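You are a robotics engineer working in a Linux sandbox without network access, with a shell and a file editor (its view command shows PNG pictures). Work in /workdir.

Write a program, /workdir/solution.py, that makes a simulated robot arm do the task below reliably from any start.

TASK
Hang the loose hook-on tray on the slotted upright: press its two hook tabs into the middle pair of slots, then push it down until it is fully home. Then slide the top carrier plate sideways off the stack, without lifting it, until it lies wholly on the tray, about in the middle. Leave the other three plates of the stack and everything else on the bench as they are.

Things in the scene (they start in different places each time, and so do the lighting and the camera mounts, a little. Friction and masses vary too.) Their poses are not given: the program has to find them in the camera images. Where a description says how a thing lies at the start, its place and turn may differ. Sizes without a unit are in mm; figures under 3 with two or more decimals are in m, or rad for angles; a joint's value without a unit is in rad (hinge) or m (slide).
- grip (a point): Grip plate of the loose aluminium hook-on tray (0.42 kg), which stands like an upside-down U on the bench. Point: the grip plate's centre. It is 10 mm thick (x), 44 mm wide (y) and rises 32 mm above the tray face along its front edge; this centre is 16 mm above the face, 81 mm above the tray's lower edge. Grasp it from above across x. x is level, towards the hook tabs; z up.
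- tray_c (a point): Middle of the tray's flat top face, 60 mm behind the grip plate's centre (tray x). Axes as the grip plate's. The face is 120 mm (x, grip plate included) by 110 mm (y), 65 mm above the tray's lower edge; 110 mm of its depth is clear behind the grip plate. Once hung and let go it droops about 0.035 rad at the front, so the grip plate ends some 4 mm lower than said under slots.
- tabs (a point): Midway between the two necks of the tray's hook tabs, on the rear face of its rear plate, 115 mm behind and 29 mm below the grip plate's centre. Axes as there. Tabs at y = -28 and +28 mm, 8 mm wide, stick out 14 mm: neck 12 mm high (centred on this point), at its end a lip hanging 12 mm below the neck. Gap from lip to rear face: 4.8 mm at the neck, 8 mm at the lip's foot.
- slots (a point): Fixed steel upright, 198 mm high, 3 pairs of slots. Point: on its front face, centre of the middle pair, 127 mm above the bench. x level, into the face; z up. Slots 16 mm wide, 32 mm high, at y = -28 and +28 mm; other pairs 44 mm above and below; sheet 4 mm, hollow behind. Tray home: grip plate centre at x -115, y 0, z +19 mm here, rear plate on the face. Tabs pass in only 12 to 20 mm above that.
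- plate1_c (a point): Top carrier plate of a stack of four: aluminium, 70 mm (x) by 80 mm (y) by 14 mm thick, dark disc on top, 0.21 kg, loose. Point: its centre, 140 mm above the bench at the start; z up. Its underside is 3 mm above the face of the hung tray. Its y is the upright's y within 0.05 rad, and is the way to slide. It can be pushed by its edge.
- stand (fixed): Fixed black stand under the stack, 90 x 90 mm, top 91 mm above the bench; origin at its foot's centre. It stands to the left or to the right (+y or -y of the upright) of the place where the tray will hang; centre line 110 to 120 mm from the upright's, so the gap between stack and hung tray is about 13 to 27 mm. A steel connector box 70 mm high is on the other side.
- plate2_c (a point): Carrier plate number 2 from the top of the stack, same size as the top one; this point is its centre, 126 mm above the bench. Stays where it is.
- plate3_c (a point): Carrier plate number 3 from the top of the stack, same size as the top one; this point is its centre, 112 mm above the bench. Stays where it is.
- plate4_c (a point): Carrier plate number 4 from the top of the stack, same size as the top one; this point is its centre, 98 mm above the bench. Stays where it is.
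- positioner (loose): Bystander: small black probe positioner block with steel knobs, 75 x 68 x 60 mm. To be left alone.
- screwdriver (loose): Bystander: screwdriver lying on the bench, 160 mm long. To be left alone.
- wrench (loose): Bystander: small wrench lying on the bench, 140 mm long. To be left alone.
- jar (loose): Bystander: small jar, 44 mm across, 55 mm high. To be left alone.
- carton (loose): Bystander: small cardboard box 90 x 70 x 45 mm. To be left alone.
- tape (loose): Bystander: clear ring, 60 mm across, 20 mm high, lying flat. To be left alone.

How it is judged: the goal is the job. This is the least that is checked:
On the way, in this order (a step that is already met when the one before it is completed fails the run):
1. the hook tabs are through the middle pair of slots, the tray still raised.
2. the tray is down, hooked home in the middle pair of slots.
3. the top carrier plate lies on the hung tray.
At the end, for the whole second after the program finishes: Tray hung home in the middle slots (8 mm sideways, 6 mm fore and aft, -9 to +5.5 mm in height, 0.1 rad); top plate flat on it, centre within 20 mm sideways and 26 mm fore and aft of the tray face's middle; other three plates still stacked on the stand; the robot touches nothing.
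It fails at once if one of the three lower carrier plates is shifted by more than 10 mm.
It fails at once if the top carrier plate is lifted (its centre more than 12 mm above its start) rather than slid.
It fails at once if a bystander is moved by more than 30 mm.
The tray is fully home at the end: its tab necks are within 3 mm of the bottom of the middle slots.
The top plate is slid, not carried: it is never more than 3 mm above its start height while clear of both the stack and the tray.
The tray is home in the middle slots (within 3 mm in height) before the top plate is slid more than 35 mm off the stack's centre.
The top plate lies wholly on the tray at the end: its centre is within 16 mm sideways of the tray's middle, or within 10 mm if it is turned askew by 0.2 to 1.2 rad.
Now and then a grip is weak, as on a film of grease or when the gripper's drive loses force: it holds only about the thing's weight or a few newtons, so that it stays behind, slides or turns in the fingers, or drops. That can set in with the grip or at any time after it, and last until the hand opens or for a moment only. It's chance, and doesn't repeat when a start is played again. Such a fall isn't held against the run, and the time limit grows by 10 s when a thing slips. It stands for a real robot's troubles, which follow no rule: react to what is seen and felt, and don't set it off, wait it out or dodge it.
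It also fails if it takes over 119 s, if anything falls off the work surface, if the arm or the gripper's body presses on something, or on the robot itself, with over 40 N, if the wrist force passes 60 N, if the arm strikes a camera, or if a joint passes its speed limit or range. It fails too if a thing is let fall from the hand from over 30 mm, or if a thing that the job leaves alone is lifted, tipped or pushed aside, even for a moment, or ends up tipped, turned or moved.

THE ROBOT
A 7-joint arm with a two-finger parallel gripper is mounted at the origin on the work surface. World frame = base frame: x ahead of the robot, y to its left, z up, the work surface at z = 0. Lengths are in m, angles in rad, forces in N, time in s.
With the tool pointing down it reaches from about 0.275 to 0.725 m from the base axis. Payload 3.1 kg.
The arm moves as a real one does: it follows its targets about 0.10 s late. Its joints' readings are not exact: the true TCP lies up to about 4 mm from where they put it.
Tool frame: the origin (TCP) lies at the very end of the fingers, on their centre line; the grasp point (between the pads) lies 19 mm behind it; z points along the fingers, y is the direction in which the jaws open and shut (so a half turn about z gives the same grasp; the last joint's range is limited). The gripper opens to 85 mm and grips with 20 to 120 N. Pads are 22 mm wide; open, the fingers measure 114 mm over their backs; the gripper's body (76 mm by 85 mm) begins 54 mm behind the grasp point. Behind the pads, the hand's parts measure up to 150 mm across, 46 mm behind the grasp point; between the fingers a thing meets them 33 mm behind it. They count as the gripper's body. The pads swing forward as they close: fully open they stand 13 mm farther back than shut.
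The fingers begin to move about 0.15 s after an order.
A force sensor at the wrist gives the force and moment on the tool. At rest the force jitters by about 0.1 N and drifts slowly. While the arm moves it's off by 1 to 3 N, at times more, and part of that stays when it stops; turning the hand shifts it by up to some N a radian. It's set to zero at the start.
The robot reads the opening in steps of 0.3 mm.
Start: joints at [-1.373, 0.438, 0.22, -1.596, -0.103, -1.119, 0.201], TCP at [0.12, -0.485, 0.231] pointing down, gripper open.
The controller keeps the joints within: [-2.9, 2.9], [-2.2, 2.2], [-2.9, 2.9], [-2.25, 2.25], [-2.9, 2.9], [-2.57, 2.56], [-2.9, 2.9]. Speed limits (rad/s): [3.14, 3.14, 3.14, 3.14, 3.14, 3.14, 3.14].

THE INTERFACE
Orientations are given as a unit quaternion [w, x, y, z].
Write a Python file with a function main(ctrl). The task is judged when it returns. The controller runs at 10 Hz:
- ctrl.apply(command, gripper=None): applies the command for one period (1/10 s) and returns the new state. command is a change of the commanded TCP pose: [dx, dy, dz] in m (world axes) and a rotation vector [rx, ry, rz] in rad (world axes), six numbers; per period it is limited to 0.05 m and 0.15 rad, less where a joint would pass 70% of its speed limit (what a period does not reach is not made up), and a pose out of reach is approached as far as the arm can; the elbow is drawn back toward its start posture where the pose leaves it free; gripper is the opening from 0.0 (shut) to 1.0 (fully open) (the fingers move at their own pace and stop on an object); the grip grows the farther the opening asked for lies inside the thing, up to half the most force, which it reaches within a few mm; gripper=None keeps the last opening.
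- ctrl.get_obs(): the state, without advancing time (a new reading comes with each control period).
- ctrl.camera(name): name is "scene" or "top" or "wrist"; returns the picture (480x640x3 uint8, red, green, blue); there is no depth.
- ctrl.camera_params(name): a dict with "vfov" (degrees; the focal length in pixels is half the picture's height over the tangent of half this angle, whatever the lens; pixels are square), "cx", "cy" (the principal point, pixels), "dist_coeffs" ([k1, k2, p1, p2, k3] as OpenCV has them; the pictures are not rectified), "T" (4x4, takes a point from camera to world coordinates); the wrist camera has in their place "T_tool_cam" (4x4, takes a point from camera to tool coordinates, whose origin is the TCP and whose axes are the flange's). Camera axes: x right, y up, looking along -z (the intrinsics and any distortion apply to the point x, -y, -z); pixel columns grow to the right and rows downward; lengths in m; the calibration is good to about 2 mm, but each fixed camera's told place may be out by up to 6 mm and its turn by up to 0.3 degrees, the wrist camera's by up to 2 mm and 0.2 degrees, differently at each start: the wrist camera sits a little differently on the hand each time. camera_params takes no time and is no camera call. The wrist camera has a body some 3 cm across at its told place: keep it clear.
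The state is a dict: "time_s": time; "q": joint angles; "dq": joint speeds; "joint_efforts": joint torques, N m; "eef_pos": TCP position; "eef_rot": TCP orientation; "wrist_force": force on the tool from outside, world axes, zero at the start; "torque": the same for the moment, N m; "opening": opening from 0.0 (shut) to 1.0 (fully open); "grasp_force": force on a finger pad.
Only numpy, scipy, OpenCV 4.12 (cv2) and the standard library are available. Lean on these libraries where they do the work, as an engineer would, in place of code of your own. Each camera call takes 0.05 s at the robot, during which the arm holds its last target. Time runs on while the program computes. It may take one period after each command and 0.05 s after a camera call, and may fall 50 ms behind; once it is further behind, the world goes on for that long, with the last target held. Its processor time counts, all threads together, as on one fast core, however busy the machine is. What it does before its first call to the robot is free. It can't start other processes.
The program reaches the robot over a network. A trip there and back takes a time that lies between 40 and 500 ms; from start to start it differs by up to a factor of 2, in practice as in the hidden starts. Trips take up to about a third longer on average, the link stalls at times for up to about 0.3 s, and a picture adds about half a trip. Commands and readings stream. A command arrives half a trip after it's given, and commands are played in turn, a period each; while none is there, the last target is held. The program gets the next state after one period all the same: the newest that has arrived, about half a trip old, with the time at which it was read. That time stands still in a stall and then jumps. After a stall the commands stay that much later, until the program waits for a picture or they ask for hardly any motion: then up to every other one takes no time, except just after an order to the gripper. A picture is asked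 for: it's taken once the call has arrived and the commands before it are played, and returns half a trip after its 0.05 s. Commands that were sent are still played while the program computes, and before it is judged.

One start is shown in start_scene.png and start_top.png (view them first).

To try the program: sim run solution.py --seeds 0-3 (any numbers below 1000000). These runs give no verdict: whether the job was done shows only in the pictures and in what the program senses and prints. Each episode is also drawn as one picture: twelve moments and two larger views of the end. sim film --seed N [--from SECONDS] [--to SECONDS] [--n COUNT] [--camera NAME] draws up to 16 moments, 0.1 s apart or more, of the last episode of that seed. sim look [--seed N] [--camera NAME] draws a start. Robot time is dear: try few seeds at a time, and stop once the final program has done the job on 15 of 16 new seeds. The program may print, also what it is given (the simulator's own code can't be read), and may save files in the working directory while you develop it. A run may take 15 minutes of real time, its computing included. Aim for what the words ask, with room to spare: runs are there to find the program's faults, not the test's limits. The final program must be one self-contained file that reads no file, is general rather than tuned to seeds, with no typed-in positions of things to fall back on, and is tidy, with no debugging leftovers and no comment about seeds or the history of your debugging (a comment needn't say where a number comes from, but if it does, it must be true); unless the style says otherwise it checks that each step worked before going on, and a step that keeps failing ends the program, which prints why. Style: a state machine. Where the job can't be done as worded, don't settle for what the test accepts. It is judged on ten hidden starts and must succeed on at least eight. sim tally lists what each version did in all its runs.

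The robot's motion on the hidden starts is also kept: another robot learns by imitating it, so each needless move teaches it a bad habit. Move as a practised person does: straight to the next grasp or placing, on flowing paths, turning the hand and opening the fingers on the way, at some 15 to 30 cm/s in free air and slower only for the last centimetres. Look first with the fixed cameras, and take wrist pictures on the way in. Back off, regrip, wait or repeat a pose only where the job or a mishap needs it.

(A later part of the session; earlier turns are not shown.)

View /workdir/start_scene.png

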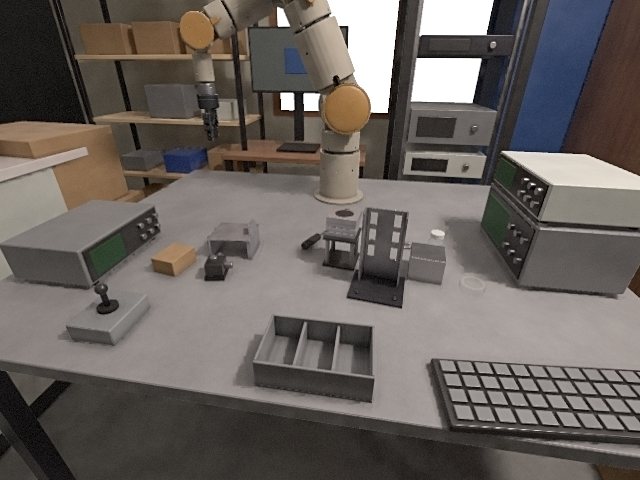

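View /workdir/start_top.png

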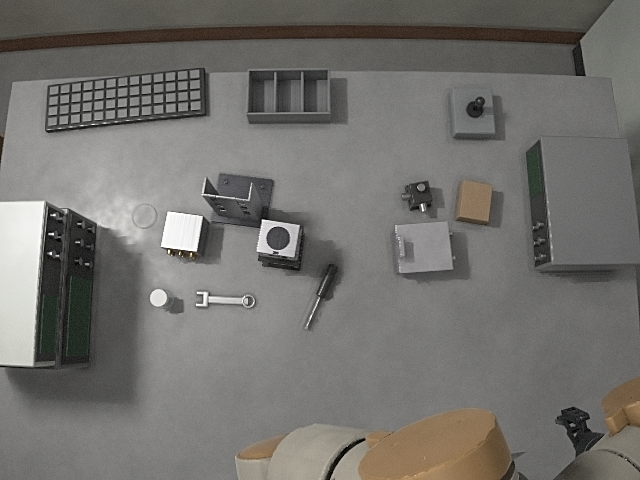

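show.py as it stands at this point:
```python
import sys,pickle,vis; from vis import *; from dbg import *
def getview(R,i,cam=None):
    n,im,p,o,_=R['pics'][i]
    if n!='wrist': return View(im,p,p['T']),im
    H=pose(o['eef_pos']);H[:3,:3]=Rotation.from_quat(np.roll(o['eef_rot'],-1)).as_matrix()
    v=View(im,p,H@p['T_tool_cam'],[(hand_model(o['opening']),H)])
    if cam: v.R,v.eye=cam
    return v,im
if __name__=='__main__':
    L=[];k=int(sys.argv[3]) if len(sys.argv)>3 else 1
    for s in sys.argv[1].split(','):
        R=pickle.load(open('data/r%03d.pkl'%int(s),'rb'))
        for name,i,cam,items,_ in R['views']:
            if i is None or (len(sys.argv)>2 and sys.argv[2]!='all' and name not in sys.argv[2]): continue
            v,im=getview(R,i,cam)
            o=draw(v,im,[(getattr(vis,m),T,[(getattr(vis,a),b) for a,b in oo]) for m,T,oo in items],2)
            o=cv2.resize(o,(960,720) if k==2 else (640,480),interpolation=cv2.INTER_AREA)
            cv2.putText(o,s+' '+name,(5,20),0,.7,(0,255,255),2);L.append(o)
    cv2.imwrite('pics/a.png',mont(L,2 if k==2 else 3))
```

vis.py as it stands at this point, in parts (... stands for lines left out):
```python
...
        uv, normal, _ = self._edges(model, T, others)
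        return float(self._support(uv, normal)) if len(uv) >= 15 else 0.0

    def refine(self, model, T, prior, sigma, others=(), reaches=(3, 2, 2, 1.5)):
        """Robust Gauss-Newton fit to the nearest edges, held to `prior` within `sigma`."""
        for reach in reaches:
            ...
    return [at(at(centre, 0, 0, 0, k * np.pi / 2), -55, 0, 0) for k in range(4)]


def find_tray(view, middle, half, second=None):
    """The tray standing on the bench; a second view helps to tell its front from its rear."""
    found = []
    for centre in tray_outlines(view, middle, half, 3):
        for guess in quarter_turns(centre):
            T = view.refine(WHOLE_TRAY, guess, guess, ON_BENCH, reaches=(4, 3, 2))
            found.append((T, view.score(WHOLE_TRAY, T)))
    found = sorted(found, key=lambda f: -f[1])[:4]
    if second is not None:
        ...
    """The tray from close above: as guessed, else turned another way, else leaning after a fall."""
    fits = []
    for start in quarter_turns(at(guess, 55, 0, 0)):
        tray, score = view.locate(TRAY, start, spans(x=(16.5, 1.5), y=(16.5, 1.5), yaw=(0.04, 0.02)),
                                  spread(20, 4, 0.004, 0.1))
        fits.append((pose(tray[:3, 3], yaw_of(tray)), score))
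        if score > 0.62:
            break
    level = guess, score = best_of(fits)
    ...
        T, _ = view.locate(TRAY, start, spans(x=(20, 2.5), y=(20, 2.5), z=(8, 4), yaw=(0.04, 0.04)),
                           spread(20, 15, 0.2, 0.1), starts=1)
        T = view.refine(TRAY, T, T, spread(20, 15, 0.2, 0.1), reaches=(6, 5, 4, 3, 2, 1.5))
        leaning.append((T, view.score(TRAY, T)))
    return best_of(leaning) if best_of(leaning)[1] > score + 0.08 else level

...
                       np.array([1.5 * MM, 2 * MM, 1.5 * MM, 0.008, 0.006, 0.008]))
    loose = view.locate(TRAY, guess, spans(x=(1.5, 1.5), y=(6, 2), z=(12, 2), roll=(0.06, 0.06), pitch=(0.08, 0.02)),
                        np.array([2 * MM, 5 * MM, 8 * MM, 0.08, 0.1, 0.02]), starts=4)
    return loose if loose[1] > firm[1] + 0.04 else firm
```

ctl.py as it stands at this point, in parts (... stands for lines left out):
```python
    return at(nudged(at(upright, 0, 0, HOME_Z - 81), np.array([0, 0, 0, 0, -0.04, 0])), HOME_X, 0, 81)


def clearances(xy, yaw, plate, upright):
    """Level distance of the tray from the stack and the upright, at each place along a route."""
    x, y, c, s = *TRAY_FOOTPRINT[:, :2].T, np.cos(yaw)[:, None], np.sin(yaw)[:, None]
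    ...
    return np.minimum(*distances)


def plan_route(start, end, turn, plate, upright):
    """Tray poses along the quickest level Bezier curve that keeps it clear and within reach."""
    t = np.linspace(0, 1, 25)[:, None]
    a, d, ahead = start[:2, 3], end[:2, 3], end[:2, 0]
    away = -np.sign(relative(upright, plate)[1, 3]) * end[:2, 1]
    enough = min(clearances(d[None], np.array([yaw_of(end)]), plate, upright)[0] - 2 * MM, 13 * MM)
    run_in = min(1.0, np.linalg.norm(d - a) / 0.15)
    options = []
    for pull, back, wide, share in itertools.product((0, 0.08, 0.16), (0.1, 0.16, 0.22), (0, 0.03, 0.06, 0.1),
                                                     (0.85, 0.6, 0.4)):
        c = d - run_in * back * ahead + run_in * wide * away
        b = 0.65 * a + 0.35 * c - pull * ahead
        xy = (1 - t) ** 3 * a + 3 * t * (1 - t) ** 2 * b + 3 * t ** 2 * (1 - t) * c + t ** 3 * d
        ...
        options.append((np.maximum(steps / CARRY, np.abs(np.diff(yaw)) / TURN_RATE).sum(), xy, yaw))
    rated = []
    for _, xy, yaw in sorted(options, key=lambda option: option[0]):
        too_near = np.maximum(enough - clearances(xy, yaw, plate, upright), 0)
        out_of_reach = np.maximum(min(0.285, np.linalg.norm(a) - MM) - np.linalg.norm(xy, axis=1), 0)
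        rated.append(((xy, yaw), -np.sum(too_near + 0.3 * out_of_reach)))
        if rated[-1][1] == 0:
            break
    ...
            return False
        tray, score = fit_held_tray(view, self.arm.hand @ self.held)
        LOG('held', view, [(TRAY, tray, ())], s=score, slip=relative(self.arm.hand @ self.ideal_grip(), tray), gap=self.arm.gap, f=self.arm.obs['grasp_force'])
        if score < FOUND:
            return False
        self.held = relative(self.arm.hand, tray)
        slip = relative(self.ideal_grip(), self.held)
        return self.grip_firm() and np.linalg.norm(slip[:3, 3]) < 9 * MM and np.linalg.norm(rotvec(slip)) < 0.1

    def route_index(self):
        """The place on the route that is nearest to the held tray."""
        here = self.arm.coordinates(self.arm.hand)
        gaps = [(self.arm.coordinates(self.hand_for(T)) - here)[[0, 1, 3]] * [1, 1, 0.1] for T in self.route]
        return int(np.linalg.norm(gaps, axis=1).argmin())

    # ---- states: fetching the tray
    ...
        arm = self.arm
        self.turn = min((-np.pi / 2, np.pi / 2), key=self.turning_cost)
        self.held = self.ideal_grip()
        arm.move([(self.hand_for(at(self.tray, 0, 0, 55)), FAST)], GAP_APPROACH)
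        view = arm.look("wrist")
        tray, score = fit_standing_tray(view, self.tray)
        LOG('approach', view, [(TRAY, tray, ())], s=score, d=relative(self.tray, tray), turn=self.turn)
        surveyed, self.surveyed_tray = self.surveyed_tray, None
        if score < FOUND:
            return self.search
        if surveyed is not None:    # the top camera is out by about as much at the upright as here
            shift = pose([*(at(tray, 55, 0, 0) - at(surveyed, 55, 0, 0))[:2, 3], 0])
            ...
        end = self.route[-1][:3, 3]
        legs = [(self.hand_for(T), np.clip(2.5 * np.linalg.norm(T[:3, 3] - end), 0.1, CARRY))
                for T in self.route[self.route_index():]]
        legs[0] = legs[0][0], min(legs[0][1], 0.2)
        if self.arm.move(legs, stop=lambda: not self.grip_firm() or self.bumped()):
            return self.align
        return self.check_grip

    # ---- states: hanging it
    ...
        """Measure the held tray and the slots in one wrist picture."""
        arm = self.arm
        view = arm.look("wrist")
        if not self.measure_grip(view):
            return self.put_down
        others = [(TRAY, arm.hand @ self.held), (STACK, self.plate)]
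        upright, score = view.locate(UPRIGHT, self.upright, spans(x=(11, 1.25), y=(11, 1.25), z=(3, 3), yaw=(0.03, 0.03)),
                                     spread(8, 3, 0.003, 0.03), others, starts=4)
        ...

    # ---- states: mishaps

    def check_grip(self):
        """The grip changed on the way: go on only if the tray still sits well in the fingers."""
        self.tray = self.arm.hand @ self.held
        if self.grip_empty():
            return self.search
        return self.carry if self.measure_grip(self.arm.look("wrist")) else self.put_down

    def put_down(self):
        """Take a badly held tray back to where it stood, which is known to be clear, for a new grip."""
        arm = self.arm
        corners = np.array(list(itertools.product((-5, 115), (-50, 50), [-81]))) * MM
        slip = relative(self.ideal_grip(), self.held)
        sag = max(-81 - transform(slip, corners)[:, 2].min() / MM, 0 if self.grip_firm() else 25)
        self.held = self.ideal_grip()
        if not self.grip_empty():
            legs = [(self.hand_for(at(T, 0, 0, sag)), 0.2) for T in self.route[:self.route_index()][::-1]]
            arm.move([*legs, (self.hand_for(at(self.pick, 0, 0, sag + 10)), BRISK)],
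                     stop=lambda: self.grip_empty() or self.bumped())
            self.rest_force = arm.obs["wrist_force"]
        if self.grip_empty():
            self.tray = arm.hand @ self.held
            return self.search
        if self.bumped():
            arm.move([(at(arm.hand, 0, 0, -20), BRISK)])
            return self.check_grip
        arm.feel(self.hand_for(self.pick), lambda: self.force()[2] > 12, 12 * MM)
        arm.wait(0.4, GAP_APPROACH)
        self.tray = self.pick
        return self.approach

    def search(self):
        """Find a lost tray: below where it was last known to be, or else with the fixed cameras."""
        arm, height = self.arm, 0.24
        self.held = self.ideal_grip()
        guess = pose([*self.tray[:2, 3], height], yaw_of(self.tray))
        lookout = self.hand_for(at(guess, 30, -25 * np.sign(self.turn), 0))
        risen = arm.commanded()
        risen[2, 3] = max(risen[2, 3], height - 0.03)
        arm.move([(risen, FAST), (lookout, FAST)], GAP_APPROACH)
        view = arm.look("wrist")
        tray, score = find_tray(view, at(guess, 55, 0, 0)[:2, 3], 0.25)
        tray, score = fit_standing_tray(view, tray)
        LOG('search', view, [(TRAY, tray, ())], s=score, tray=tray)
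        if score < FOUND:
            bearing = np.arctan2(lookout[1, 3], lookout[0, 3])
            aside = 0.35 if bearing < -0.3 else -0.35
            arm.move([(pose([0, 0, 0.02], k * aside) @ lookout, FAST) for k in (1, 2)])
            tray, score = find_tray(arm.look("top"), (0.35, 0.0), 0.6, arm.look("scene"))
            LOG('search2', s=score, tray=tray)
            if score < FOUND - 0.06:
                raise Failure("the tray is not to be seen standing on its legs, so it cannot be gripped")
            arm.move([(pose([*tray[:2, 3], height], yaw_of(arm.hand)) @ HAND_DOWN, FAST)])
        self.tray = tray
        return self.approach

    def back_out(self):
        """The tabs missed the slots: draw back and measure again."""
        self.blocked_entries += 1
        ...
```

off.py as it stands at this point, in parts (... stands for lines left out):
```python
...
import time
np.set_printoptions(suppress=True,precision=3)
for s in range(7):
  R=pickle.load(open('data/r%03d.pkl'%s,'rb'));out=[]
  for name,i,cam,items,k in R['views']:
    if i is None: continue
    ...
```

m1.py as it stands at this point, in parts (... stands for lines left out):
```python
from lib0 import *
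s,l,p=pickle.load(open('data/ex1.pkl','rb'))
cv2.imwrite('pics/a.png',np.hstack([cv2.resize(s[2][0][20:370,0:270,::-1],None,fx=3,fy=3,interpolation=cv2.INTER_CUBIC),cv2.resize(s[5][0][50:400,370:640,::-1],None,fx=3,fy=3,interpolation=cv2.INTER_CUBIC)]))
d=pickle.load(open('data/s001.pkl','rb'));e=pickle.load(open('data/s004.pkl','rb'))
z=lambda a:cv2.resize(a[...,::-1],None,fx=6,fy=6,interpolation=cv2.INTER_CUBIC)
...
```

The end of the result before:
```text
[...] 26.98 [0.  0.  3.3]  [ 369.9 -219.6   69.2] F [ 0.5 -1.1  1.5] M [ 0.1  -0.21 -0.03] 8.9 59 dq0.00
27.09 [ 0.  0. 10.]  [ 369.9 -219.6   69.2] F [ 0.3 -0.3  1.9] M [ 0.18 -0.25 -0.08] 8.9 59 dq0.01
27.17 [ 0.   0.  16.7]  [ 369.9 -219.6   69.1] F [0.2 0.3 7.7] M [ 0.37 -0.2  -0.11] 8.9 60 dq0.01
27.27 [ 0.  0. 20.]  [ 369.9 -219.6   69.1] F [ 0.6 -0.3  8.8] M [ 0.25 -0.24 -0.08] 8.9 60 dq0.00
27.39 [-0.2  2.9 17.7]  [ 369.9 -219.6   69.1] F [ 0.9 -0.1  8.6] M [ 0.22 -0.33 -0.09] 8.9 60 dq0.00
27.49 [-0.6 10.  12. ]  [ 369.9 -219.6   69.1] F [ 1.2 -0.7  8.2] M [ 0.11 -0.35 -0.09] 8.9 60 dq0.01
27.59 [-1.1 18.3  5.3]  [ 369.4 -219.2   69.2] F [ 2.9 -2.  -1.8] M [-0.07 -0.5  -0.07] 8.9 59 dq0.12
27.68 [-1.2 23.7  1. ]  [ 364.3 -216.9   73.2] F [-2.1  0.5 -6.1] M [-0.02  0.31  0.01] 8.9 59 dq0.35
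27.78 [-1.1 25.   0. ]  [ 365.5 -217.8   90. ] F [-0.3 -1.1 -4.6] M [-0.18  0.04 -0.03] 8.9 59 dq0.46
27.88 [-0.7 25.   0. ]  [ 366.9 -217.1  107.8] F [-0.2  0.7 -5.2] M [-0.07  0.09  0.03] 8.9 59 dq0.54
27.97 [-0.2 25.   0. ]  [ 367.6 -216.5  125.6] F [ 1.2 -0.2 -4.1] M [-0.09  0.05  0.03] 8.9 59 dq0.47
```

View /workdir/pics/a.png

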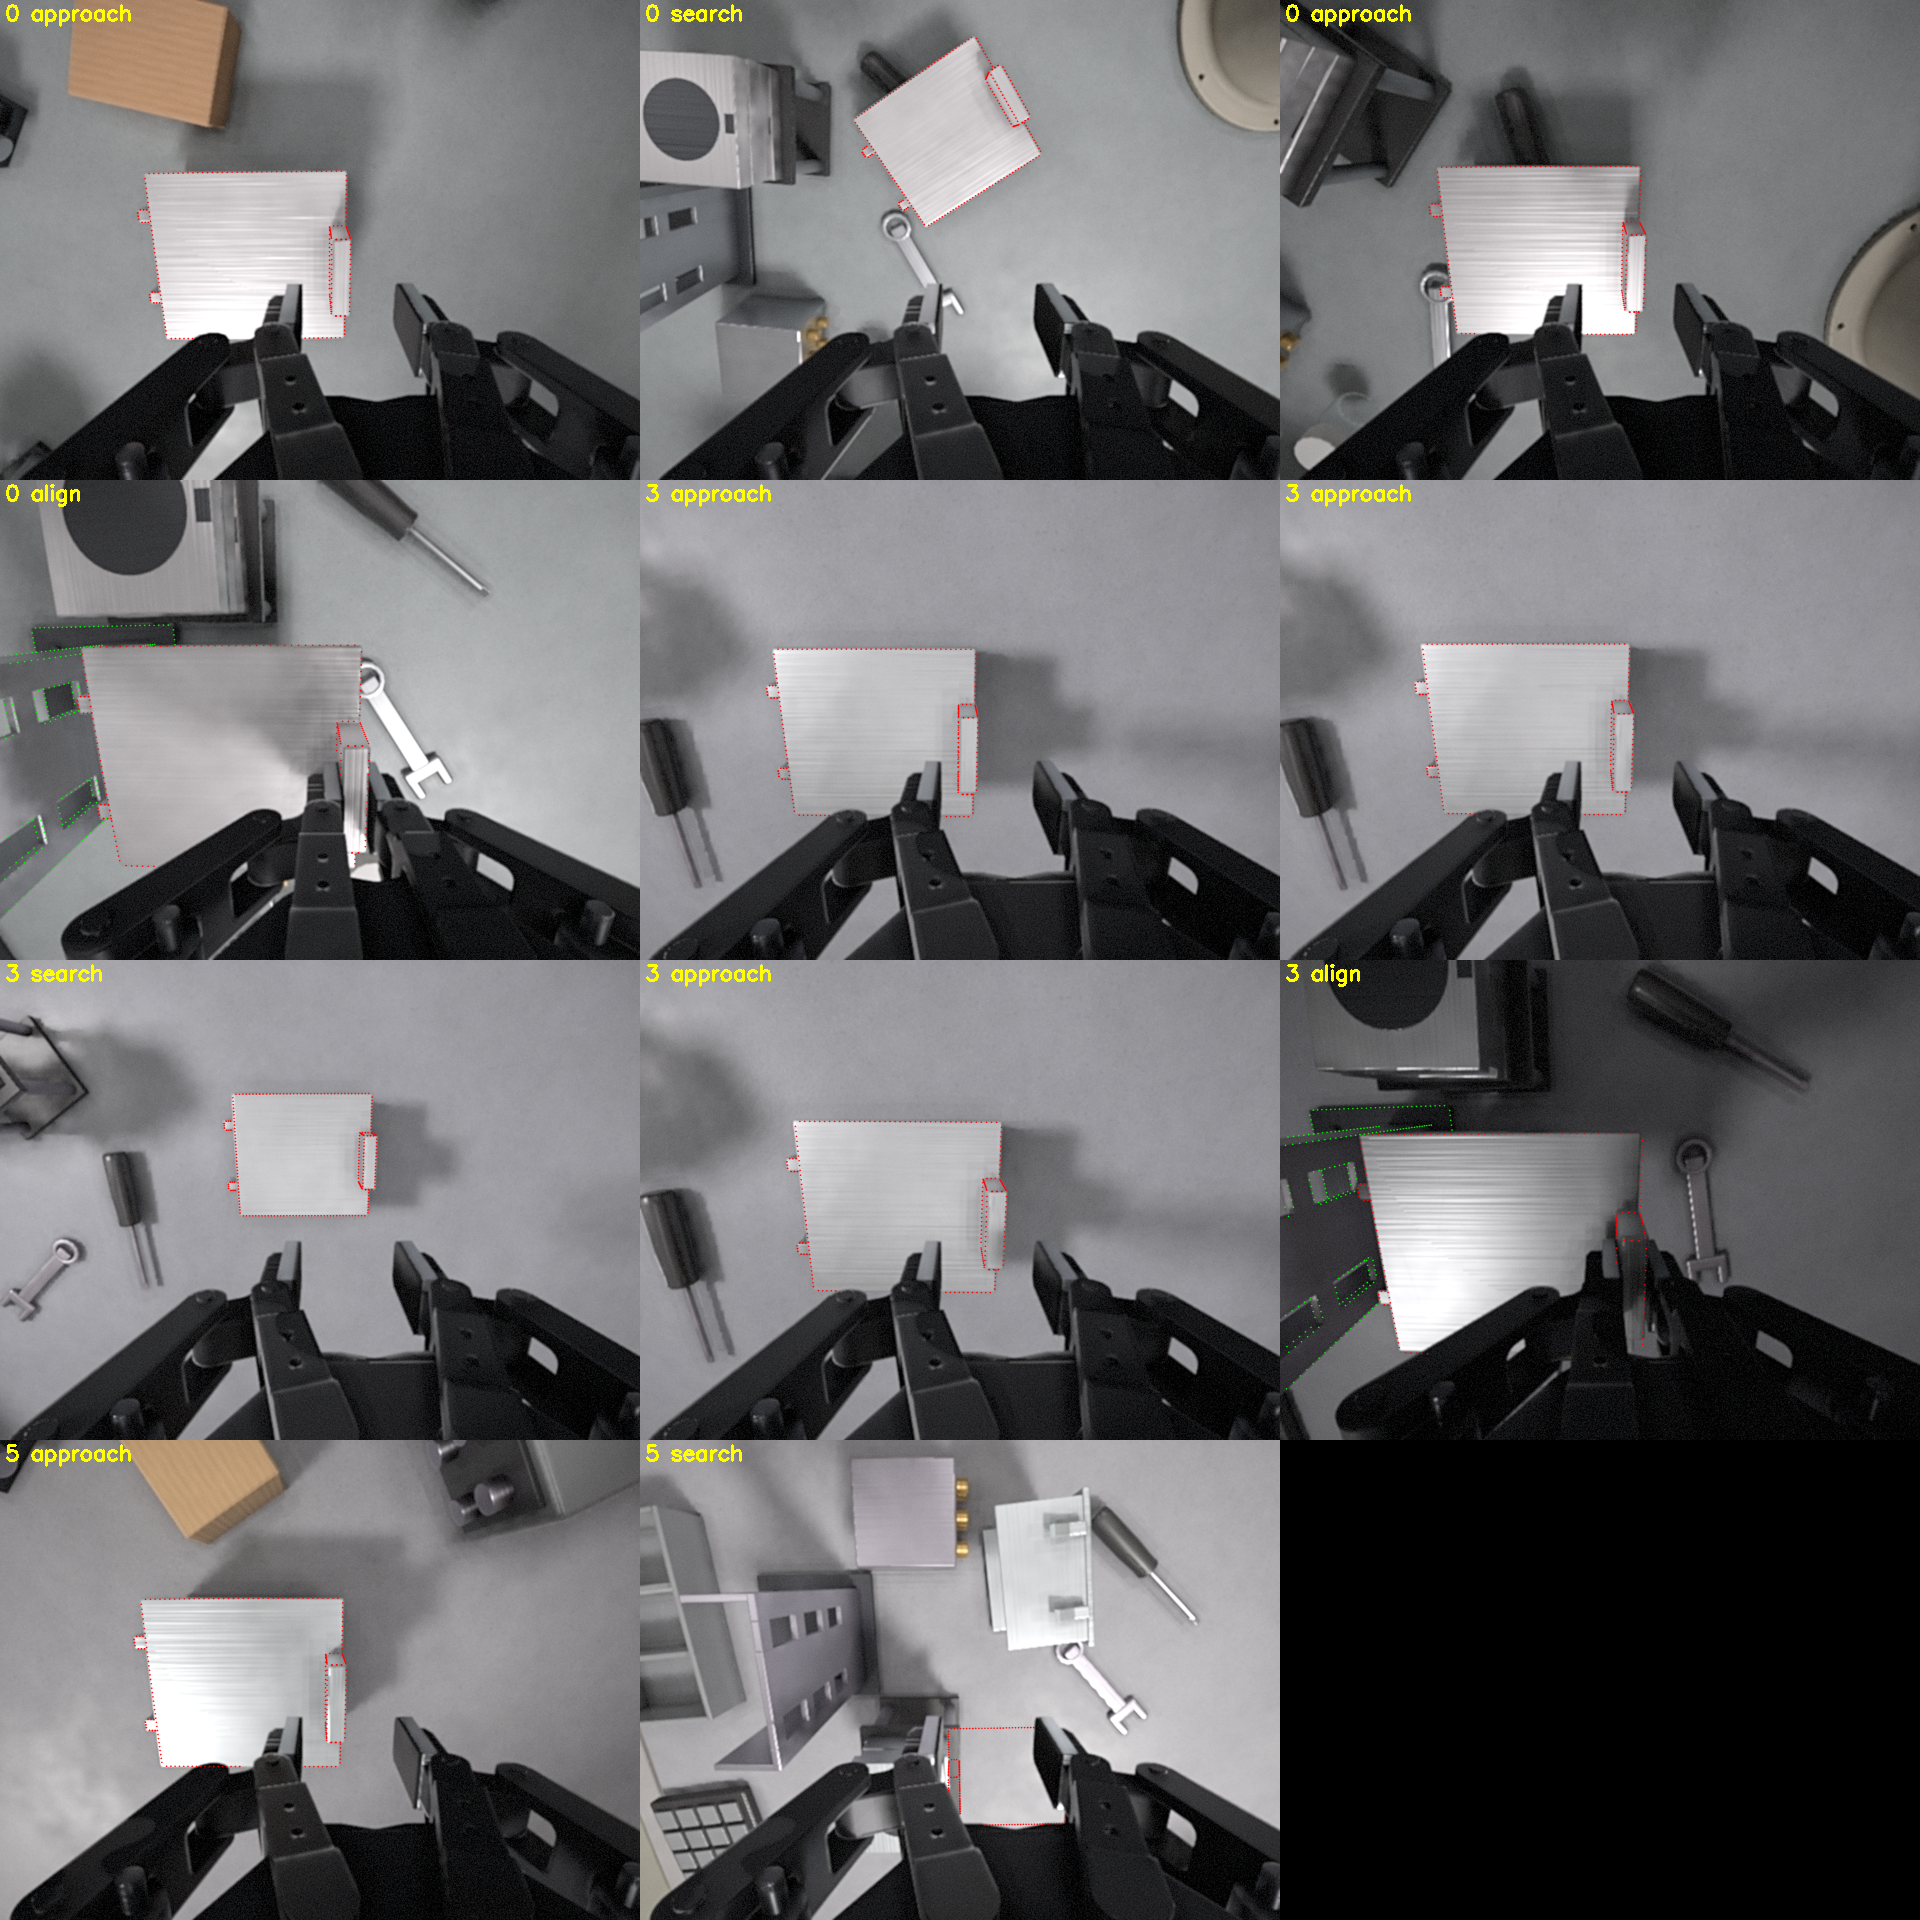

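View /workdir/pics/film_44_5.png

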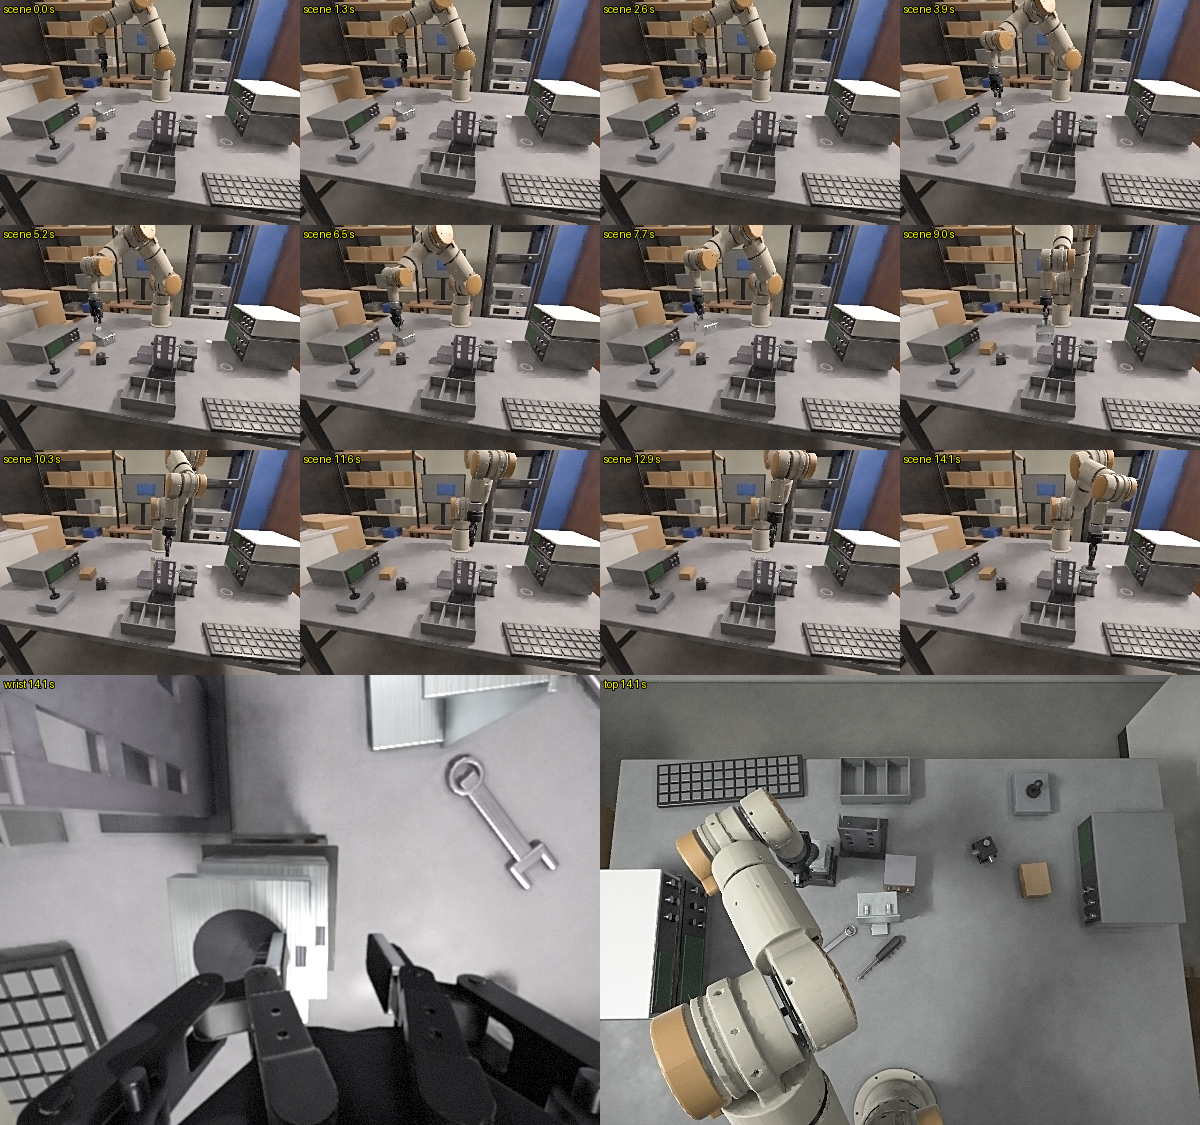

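```bash
cd /workdir; python3 - <<'E'
s=open('vis.py').read()
s=s.replace('''    def refine(self, model''','''    def visible_share(self, model, T):
        return len(self._edges(model, T, ())[0]) / len(model.points)

    def refine(self, model''')
s=s.replace('''    return loose if loose[1] > firm[1] + 0.04 else firm''','''    risen = relative(firm[0], loose[0])[2, 3] > 2 * MM      # a slipping tray cannot climb
    return loose if loose[1] > firm[1] + 0.04 and not risen else firm''')
s=s.replace('''            found.append((T, view.score(WHOLE_TRAY, T)))''','''            found.append((T, standing_score(view, WHOLE_TRAY, T)))''')
s=s.replace('''def find_tray(''','''def standing_score(view, model, T):
    """The score of a tray on the bench, marked down if too little of it would show."""
    return view.score(model, T) * min(1.0, view.visible_share(model, T) / 0.45)


def find_tray(''')
s=s.replace('''        tray, score = view.locate(TRAY, start, spans(x=(16.5, 1.5), y=(16.5, 1.5), yaw=(0.04, 0.02)),
                                  spread(20, 4, 0.004, 0.1))
        fits.append((pose(tray[:3, 3], yaw_of(tray)), score))
        if score > 0.62:''','''        T, _ = view.locate(TRAY, start, spans(x=(16.5, 1.5), y=(16.5, 1.5), yaw=(0.04, 0.02)),
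                           spread(20, 4, 0.004, 0.1))
        fits.append((pose(T[:3, 3], yaw_of(T)), standing_score(view, TRAY, T)))
        if fits[-1][1] > 0.62:''')
s=s.replace("leaning.append((T, view.score(TRAY, T)))","leaning.append((T, standing_score(view, TRAY, T)))")
open('vis.py','w').write(s)

s=open('ctl.py').read()
a=s.index('def clearances');b=s.index('def plan_route')
s=s[:a]+'''def clearances(xy, yaw, blocks):
    """Level distance of the tray from (pose, half sizes in mm) blocks, at each place along a route."""
    x, y, c, s = *TRAY_FOOTPRINT[:, :2].T, np.cos(yaw)[:, None], np.sin(yaw)[:, None]
    points = np.stack([xy[:, :1] + c * x - s * y, xy[:, 1:] + s * x + c * y], -1)
    outside = [np.maximum(np.abs((points - T[:2, 3]) @ T[:2, :2]) - np.array(half) * MM, 0) for T, half in blocks]
    return np.sqrt(np.square(outside).sum(-1).min((0, 2)))


def clearance(tray, blocks):
    return clearances(tray[None, :2, 3], np.array([yaw_of(tray)]), blocks)[0]


def tall_blocks(plate, upright):
    return [(plate, (47, 43)), (at(upright, 22, 0, 0), (22, 50))]


'''+s[b:]
s=s.replace('''    """Tray poses along the quickest level Bezier curve that keeps it clear and within reach."""''','''    """Tray poses along the quickest level Bezier curve that keeps it clear and within reach.

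    The tray would pass above the connector box, but it goes round: a fall onto the box topples it."""''')
s=s.replace('''    away = -np.sign(relative(upright, plate)[1, 3]) * end[:2, 1]
    enough = min(clearances(d[None], np.array([yaw_of(end)]), plate, upright)[0] - 2 * MM, 13 * MM)
''','''    side = np.sign(relative(upright, plate)[1, 3])
    tall, box = tall_blocks(plate, upright), [(at(upright, -55, -115 * side, 0), (35, 35))]
    enough = min(clearance(end, tall) - 2 * MM, 13 * MM)
    beyond = np.sign((d - a) @ end[:2, 1]) * end[:2, 1]
''').replace("run_in * wide * away","run_in * wide * beyond")
s=s.replace('''clearances(xy, yaw, plate, upright), 0)
''','''clearances(xy, yaw, tall), 0)
        over_box = np.maximum(2 * MM - clearances(xy, yaw, box), 0)
''').replace("np.sum(too_near + 0.3 * out_of_reach)","np.sum(too_near + 0.3 * out_of_reach + 0.1 * over_box)")
s=s.replace('''        here = self.arm.coordinates(self.arm.hand)
        gaps = [(self.arm.coordinates(self.hand_for(T)) - here)[[0, 1, 3]] * [1, 1, 0.1] for T in self.route]
        return int(np.linalg.norm(gaps, axis=1).argmin())''','''        gaps = np.array([self.arm.coordinates(self.hand_for(T)) - self.arm.target for T in self.route])
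        return int(np.linalg.norm(gaps * [1, 1, 0, 0.1, 0, 0], axis=1).argmin())

    def within_grasp(self, tray):
        """Whether a tray here would be free of the stack and the upright, with room for the fingers."""
        tall = tall_blocks(self.plate, self.upright)
        return min(clearance(tray, tall), clearance(at(tray, -40, 0, 0), tall)) > 0''')
s=s.replace('''        arm.move([(self.hand_for(at(self.tray, 0, 0, 55)), FAST)], GAP_APPROACH)
''','''        above = self.hand_for(at(self.tray, 0, 0, 55))
        legs = [(above, FAST)]
        if self.tries["search"] and arm.target[2] > 0.2:    # keep above the upright until over the tray
            legs.insert(0, (pose([0, 0, 0.205 - above[2, 3]]) @ above, FAST))
        arm.move(legs, GAP_APPROACH)
''')
s=s.replace('''        if score < FOUND:
            return self.search
        if surveyed''','''        if score < FOUND + 0.04:
            return self.search
        if surveyed''')
s=s.replace('''        legs[0] = legs[0][0], min(legs[0][1], 0.2)
''','''        legs[0] = legs[0][0], min(legs[0][1], 0.2)
        if self.arm.target[2] < self.pick[2, 3]:
            legs.insert(0, (pose([0, 0, 6 * MM]) @ self.hand_for(self.pick), 0.04))
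''')
a=s.index('    def check_grip');b=s.index('    def back_out')
s=s[:a]+'''    def check_grip(self):
        """The grip changed on the way: go on only if the tray still sits well in the fingers."""
        self.tray = self.arm.hand @ self.held
        self.arm.wait(0.3, until=self.grip_empty)
        if self.grip_firm() and self.measure_grip(self.arm.look("wrist")):
            return self.carry
        return self.search if self.grip_empty() else self.put_down

    def put_down(self):
        """Take a badly held tray back to where it stood, which is known to be clear, for a new grip."""
        arm = self.arm
        feet = np.array(list(itertools.product((-5, 115), (-50, 50), [-81]))) * MM
        seen_sag = -81 - transform(relative(self.ideal_grip(), self.held), feet)[:, 2].min() / MM
        felt_sag = 5 * (arm.gap / MM - 10)      # a tray that tips prises the fingers apart
        sag = np.clip(max(seen_sag, felt_sag), 0, 50) + 6
        self.held = self.ideal_grip()
        legs = [(self.hand_for(at(T, 0, 0, sag)), 0.2) for T in self.route[:self.route_index()][::-1]]
        arm.move([*legs, (self.hand_for(at(self.pick, 0, 0, sag + 10)), BRISK)],
                 stop=lambda: self.grip_empty() or self.bumped())
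        if self.grip_empty():
            self.tray = arm.hand @ self.held
            return self.search
        if self.bumped():
            arm.move([(at(arm.hand, 0, 0, -15), BRISK)])
            arm.wait(1, until=lambda: not self.bumped())
            return self.put_down
        arm.feel(self.hand_for(self.pick), lambda: arm.obs["wrist_force"][2] > 8, 10 * MM, 3 * MM)
        arm.wait(0.4, GAP_APPROACH)
        self.tray = self.pick
        return self.approach

    def search(self):
        """Find a lost tray: below where it was last known to be, or else with the fixed cameras."""
        arm, height = self.arm, 0.24
        self.held = self.ideal_grip()
        guess = pose([*self.tray[:2, 3], height], yaw_of(self.tray))
        lookout = self.hand_for(at(guess, 30, -25 * np.sign(self.turn), 0))
        risen = arm.commanded()
        risen[2, 3] = max(risen[2, 3], height - 0.025)
        arm.move([(risen, FAST), (lookout, FAST)], GAP_APPROACH)
        view = arm.look("wrist")
        tray, score = fit_standing_tray(view, find_tray(view, at(guess, 55, 0, 0)[:2, 3], 0.25)[0])
        LOG('search', view, [(TRAY, tray, ())], s=score, tray=tray)
        if score < FOUND + 0.08 or not self.within_grasp(tray):
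            aside = 0.35 if np.arctan2(lookout[1, 3], lookout[0, 3]) < -0.3 else -0.35
            arm.move([(pose([0, 0, 0.02], k * aside) @ lookout, FAST) for k in (1, 2)])
            tray, score = find_tray(arm.look("top"), (0.35, 0.0), 0.6, arm.look("scene"))
            LOG('search2', s=score, tray=tray)
            if score < FOUND or not self.within_grasp(tray):
                raise Failure("the tray is not seen standing on its legs where the fingers can reach it")
        self.tray = tray
        return self.approach

'''+s[b:]
s=s.replace('''        if not self.measure_grip(view):
            return self.put_down''','''        if not self.measure_grip(view):
            self.tray = arm.hand @ self.held
            return self.search if self.grip_empty() else self.put_down''')
open('ctl.py','w').write(s)
E
cat > off.py <<'E'
from show import *
import time,glob
np.set_printoptions(suppress=True,precision=3)
for s in range(15):
  R=pickle.load(open('data/r%03d.pkl'%s,'rb'));out=[]
  top,sc=getview(R,0)[0],getview(R,1)[0];T,x=find_tray(top,(.35,0),.6,sc);out.append('top %.2f share %.2f'%(x,top.visible_share(WHOLE_TRAY,T)))
  for name,i,cam,items,k in R['views']:
    if i is None: continue
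    v,im=getview(R,i,cam);T=items[0][1]
    if name=='approach': out.append('app %.2f share %.2f'%(fit_standing_tray(v,T)[1],v.visible_share(TRAY,T)))
    if name=='search': out.append('SEARCH %.2f oldshare %.2f'%(fit_standing_tray(v,find_tray(v,T[:2,3],.25)[0])[1],v.visible_share(TRAY,T)))
  print(s,*out)
E
OMP_NUM_THREADS=1 python3 off.py
cat > rt.py <<'E'
exec(open('vis.py').read()+open('ctl.py').read())
import time
rng=np.random.default_rng(0);res=[]
def LOG(n,**k): res.append(k)
img=np.full((900,1800,3),255,np.uint8);bad=0;ts=[]
for it in range(400):
    U=pose([rng.uniform(.54,.70),rng.uniform(-.03,.25),.127],rng.uniform(-.25,.25));side=rng.choice([-1,1]);P=at(U,rng.uniform(-60,-50),side*rng.uniform(110,120),13)
    th=rng.uniform(-np.pi,np.pi);T=at(pose([rng.uniform(.34,.6),rng.uniform(-.42,-.17),.081],th),-55,0,0)
    tall=tall_blocks(P,U)
    if clearance(T,tall+[(at(U,-55,-115*side,0),(40,40))])<.04: continue
    E=at(U,STANDOFF_X,-5*side,CARRY_Z);t=time.process_time();r=plan_route(T,E,wrap(yaw_of(E)-th),P,U);ts.append(time.process_time()-t)
    xy=np.array([x[:2,3] for x in r]);yaw=np.array([yaw_of(x) for x in r]);c=clearances(xy,yaw,tall).min();rm=np.linalg.norm(xy,axis=1).min()
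    if c<.009 or rm<.275: bad+=1;print('c %.1f r %.3f'%(c*1e3,rm),U[:2,3].round(2),round(yaw_of(U),2),side,T[:2,3].round(2),round(th,1))
    if len(ts)<=18:
        o=np.array([(len(ts)-1)%6*300+120,(len(ts)-1)//6*300+290]);px=lambda p:(o+np.c_[-p[:,1],-p[:,0]]*330).astype(np.int32)
        for x in r[::2]: cv2.polylines(img,[px(transform(x,np.array(level_rect(-5,129,-55,55,0))*MM))],True,(200,200,200))
        for B,h in tall+[(at(U,-55,-115*side,0),(35,35))]: cv2.polylines(img,[px(transform(B,np.array(level_rect(-h[0],h[0],-h[1],h[1],0))*MM))],True,(0,0,255) if h[0]!=35 else (255,0,0))
        cv2.polylines(img,[px(xy)],False,(0,0,0))
print(len(ts),bad,max(ts),np.mean([k['pen']<0 for k in res]));cv2.imwrite('pics/a.png',img)
E
OMP_NUM_THREADS=1 python3 rt.py
```

View /workdir/pics/a.png

```text
0 top 0.70 share 0.82 app 0.72 share 0.85 SEARCH 0.75 oldshare 0.90 app 0.75 share 0.85
1 top 0.66 share 0.78 app 0.61 share 0.82
2 top 0.59 share 0.79 app 0.73 share 0.84 app 0.73 share 0.85
3 top 0.63 share 0.77 app 0.67 share 0.85 app 0.71 share 0.85 SEARCH 0.75 oldshare 0.95 app 0.67 share 0.85
4 top 0.76 share 0.76 app 0.75 share 0.82
5 top 0.65 share 0.80 app 0.73 share 0.89 SEARCH 0.47 oldshare 0.51
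6 top 0.68 share 0.66 app 0.72 share 0.85
7 top 0.66 share 0.73 app 0.72 share 0.84
8 top 0.69 share 0.80 app 0.73 share 0.85
9 top 0.66 share 0.73 app 0.66 share 0.85
10 top 0.64 share 0.76 app 0.61 share 0.84
11 top 0.74 share 0.68 app 0.65 share 0.84
12 top 0.66 share 0.77 app 0.72 share 0.85
13 top 0.67 share 0.79 app 0.72 share 0.85
14 top 0.70 share 0.79 app 0.61 share 0.85
Traceback (most recent call last):
  File "/workdir/rt.py", line 11, in <module>
    E=at(U,STANDOFF_X,-5*side,CARRY_Z);t=time.process_time();r=plan_route(T,E,wrap(yaw_of(E)-th),P,U);ts.append(time.process_time()-t)
                                                               ~~~~~~~~~~^^^^^^^^^^^^^^^^^^^^^^^^^^^^
  File "<string>", line 567, in plan_route
TypeError: LOG() got multiple values for argument 'n'
```

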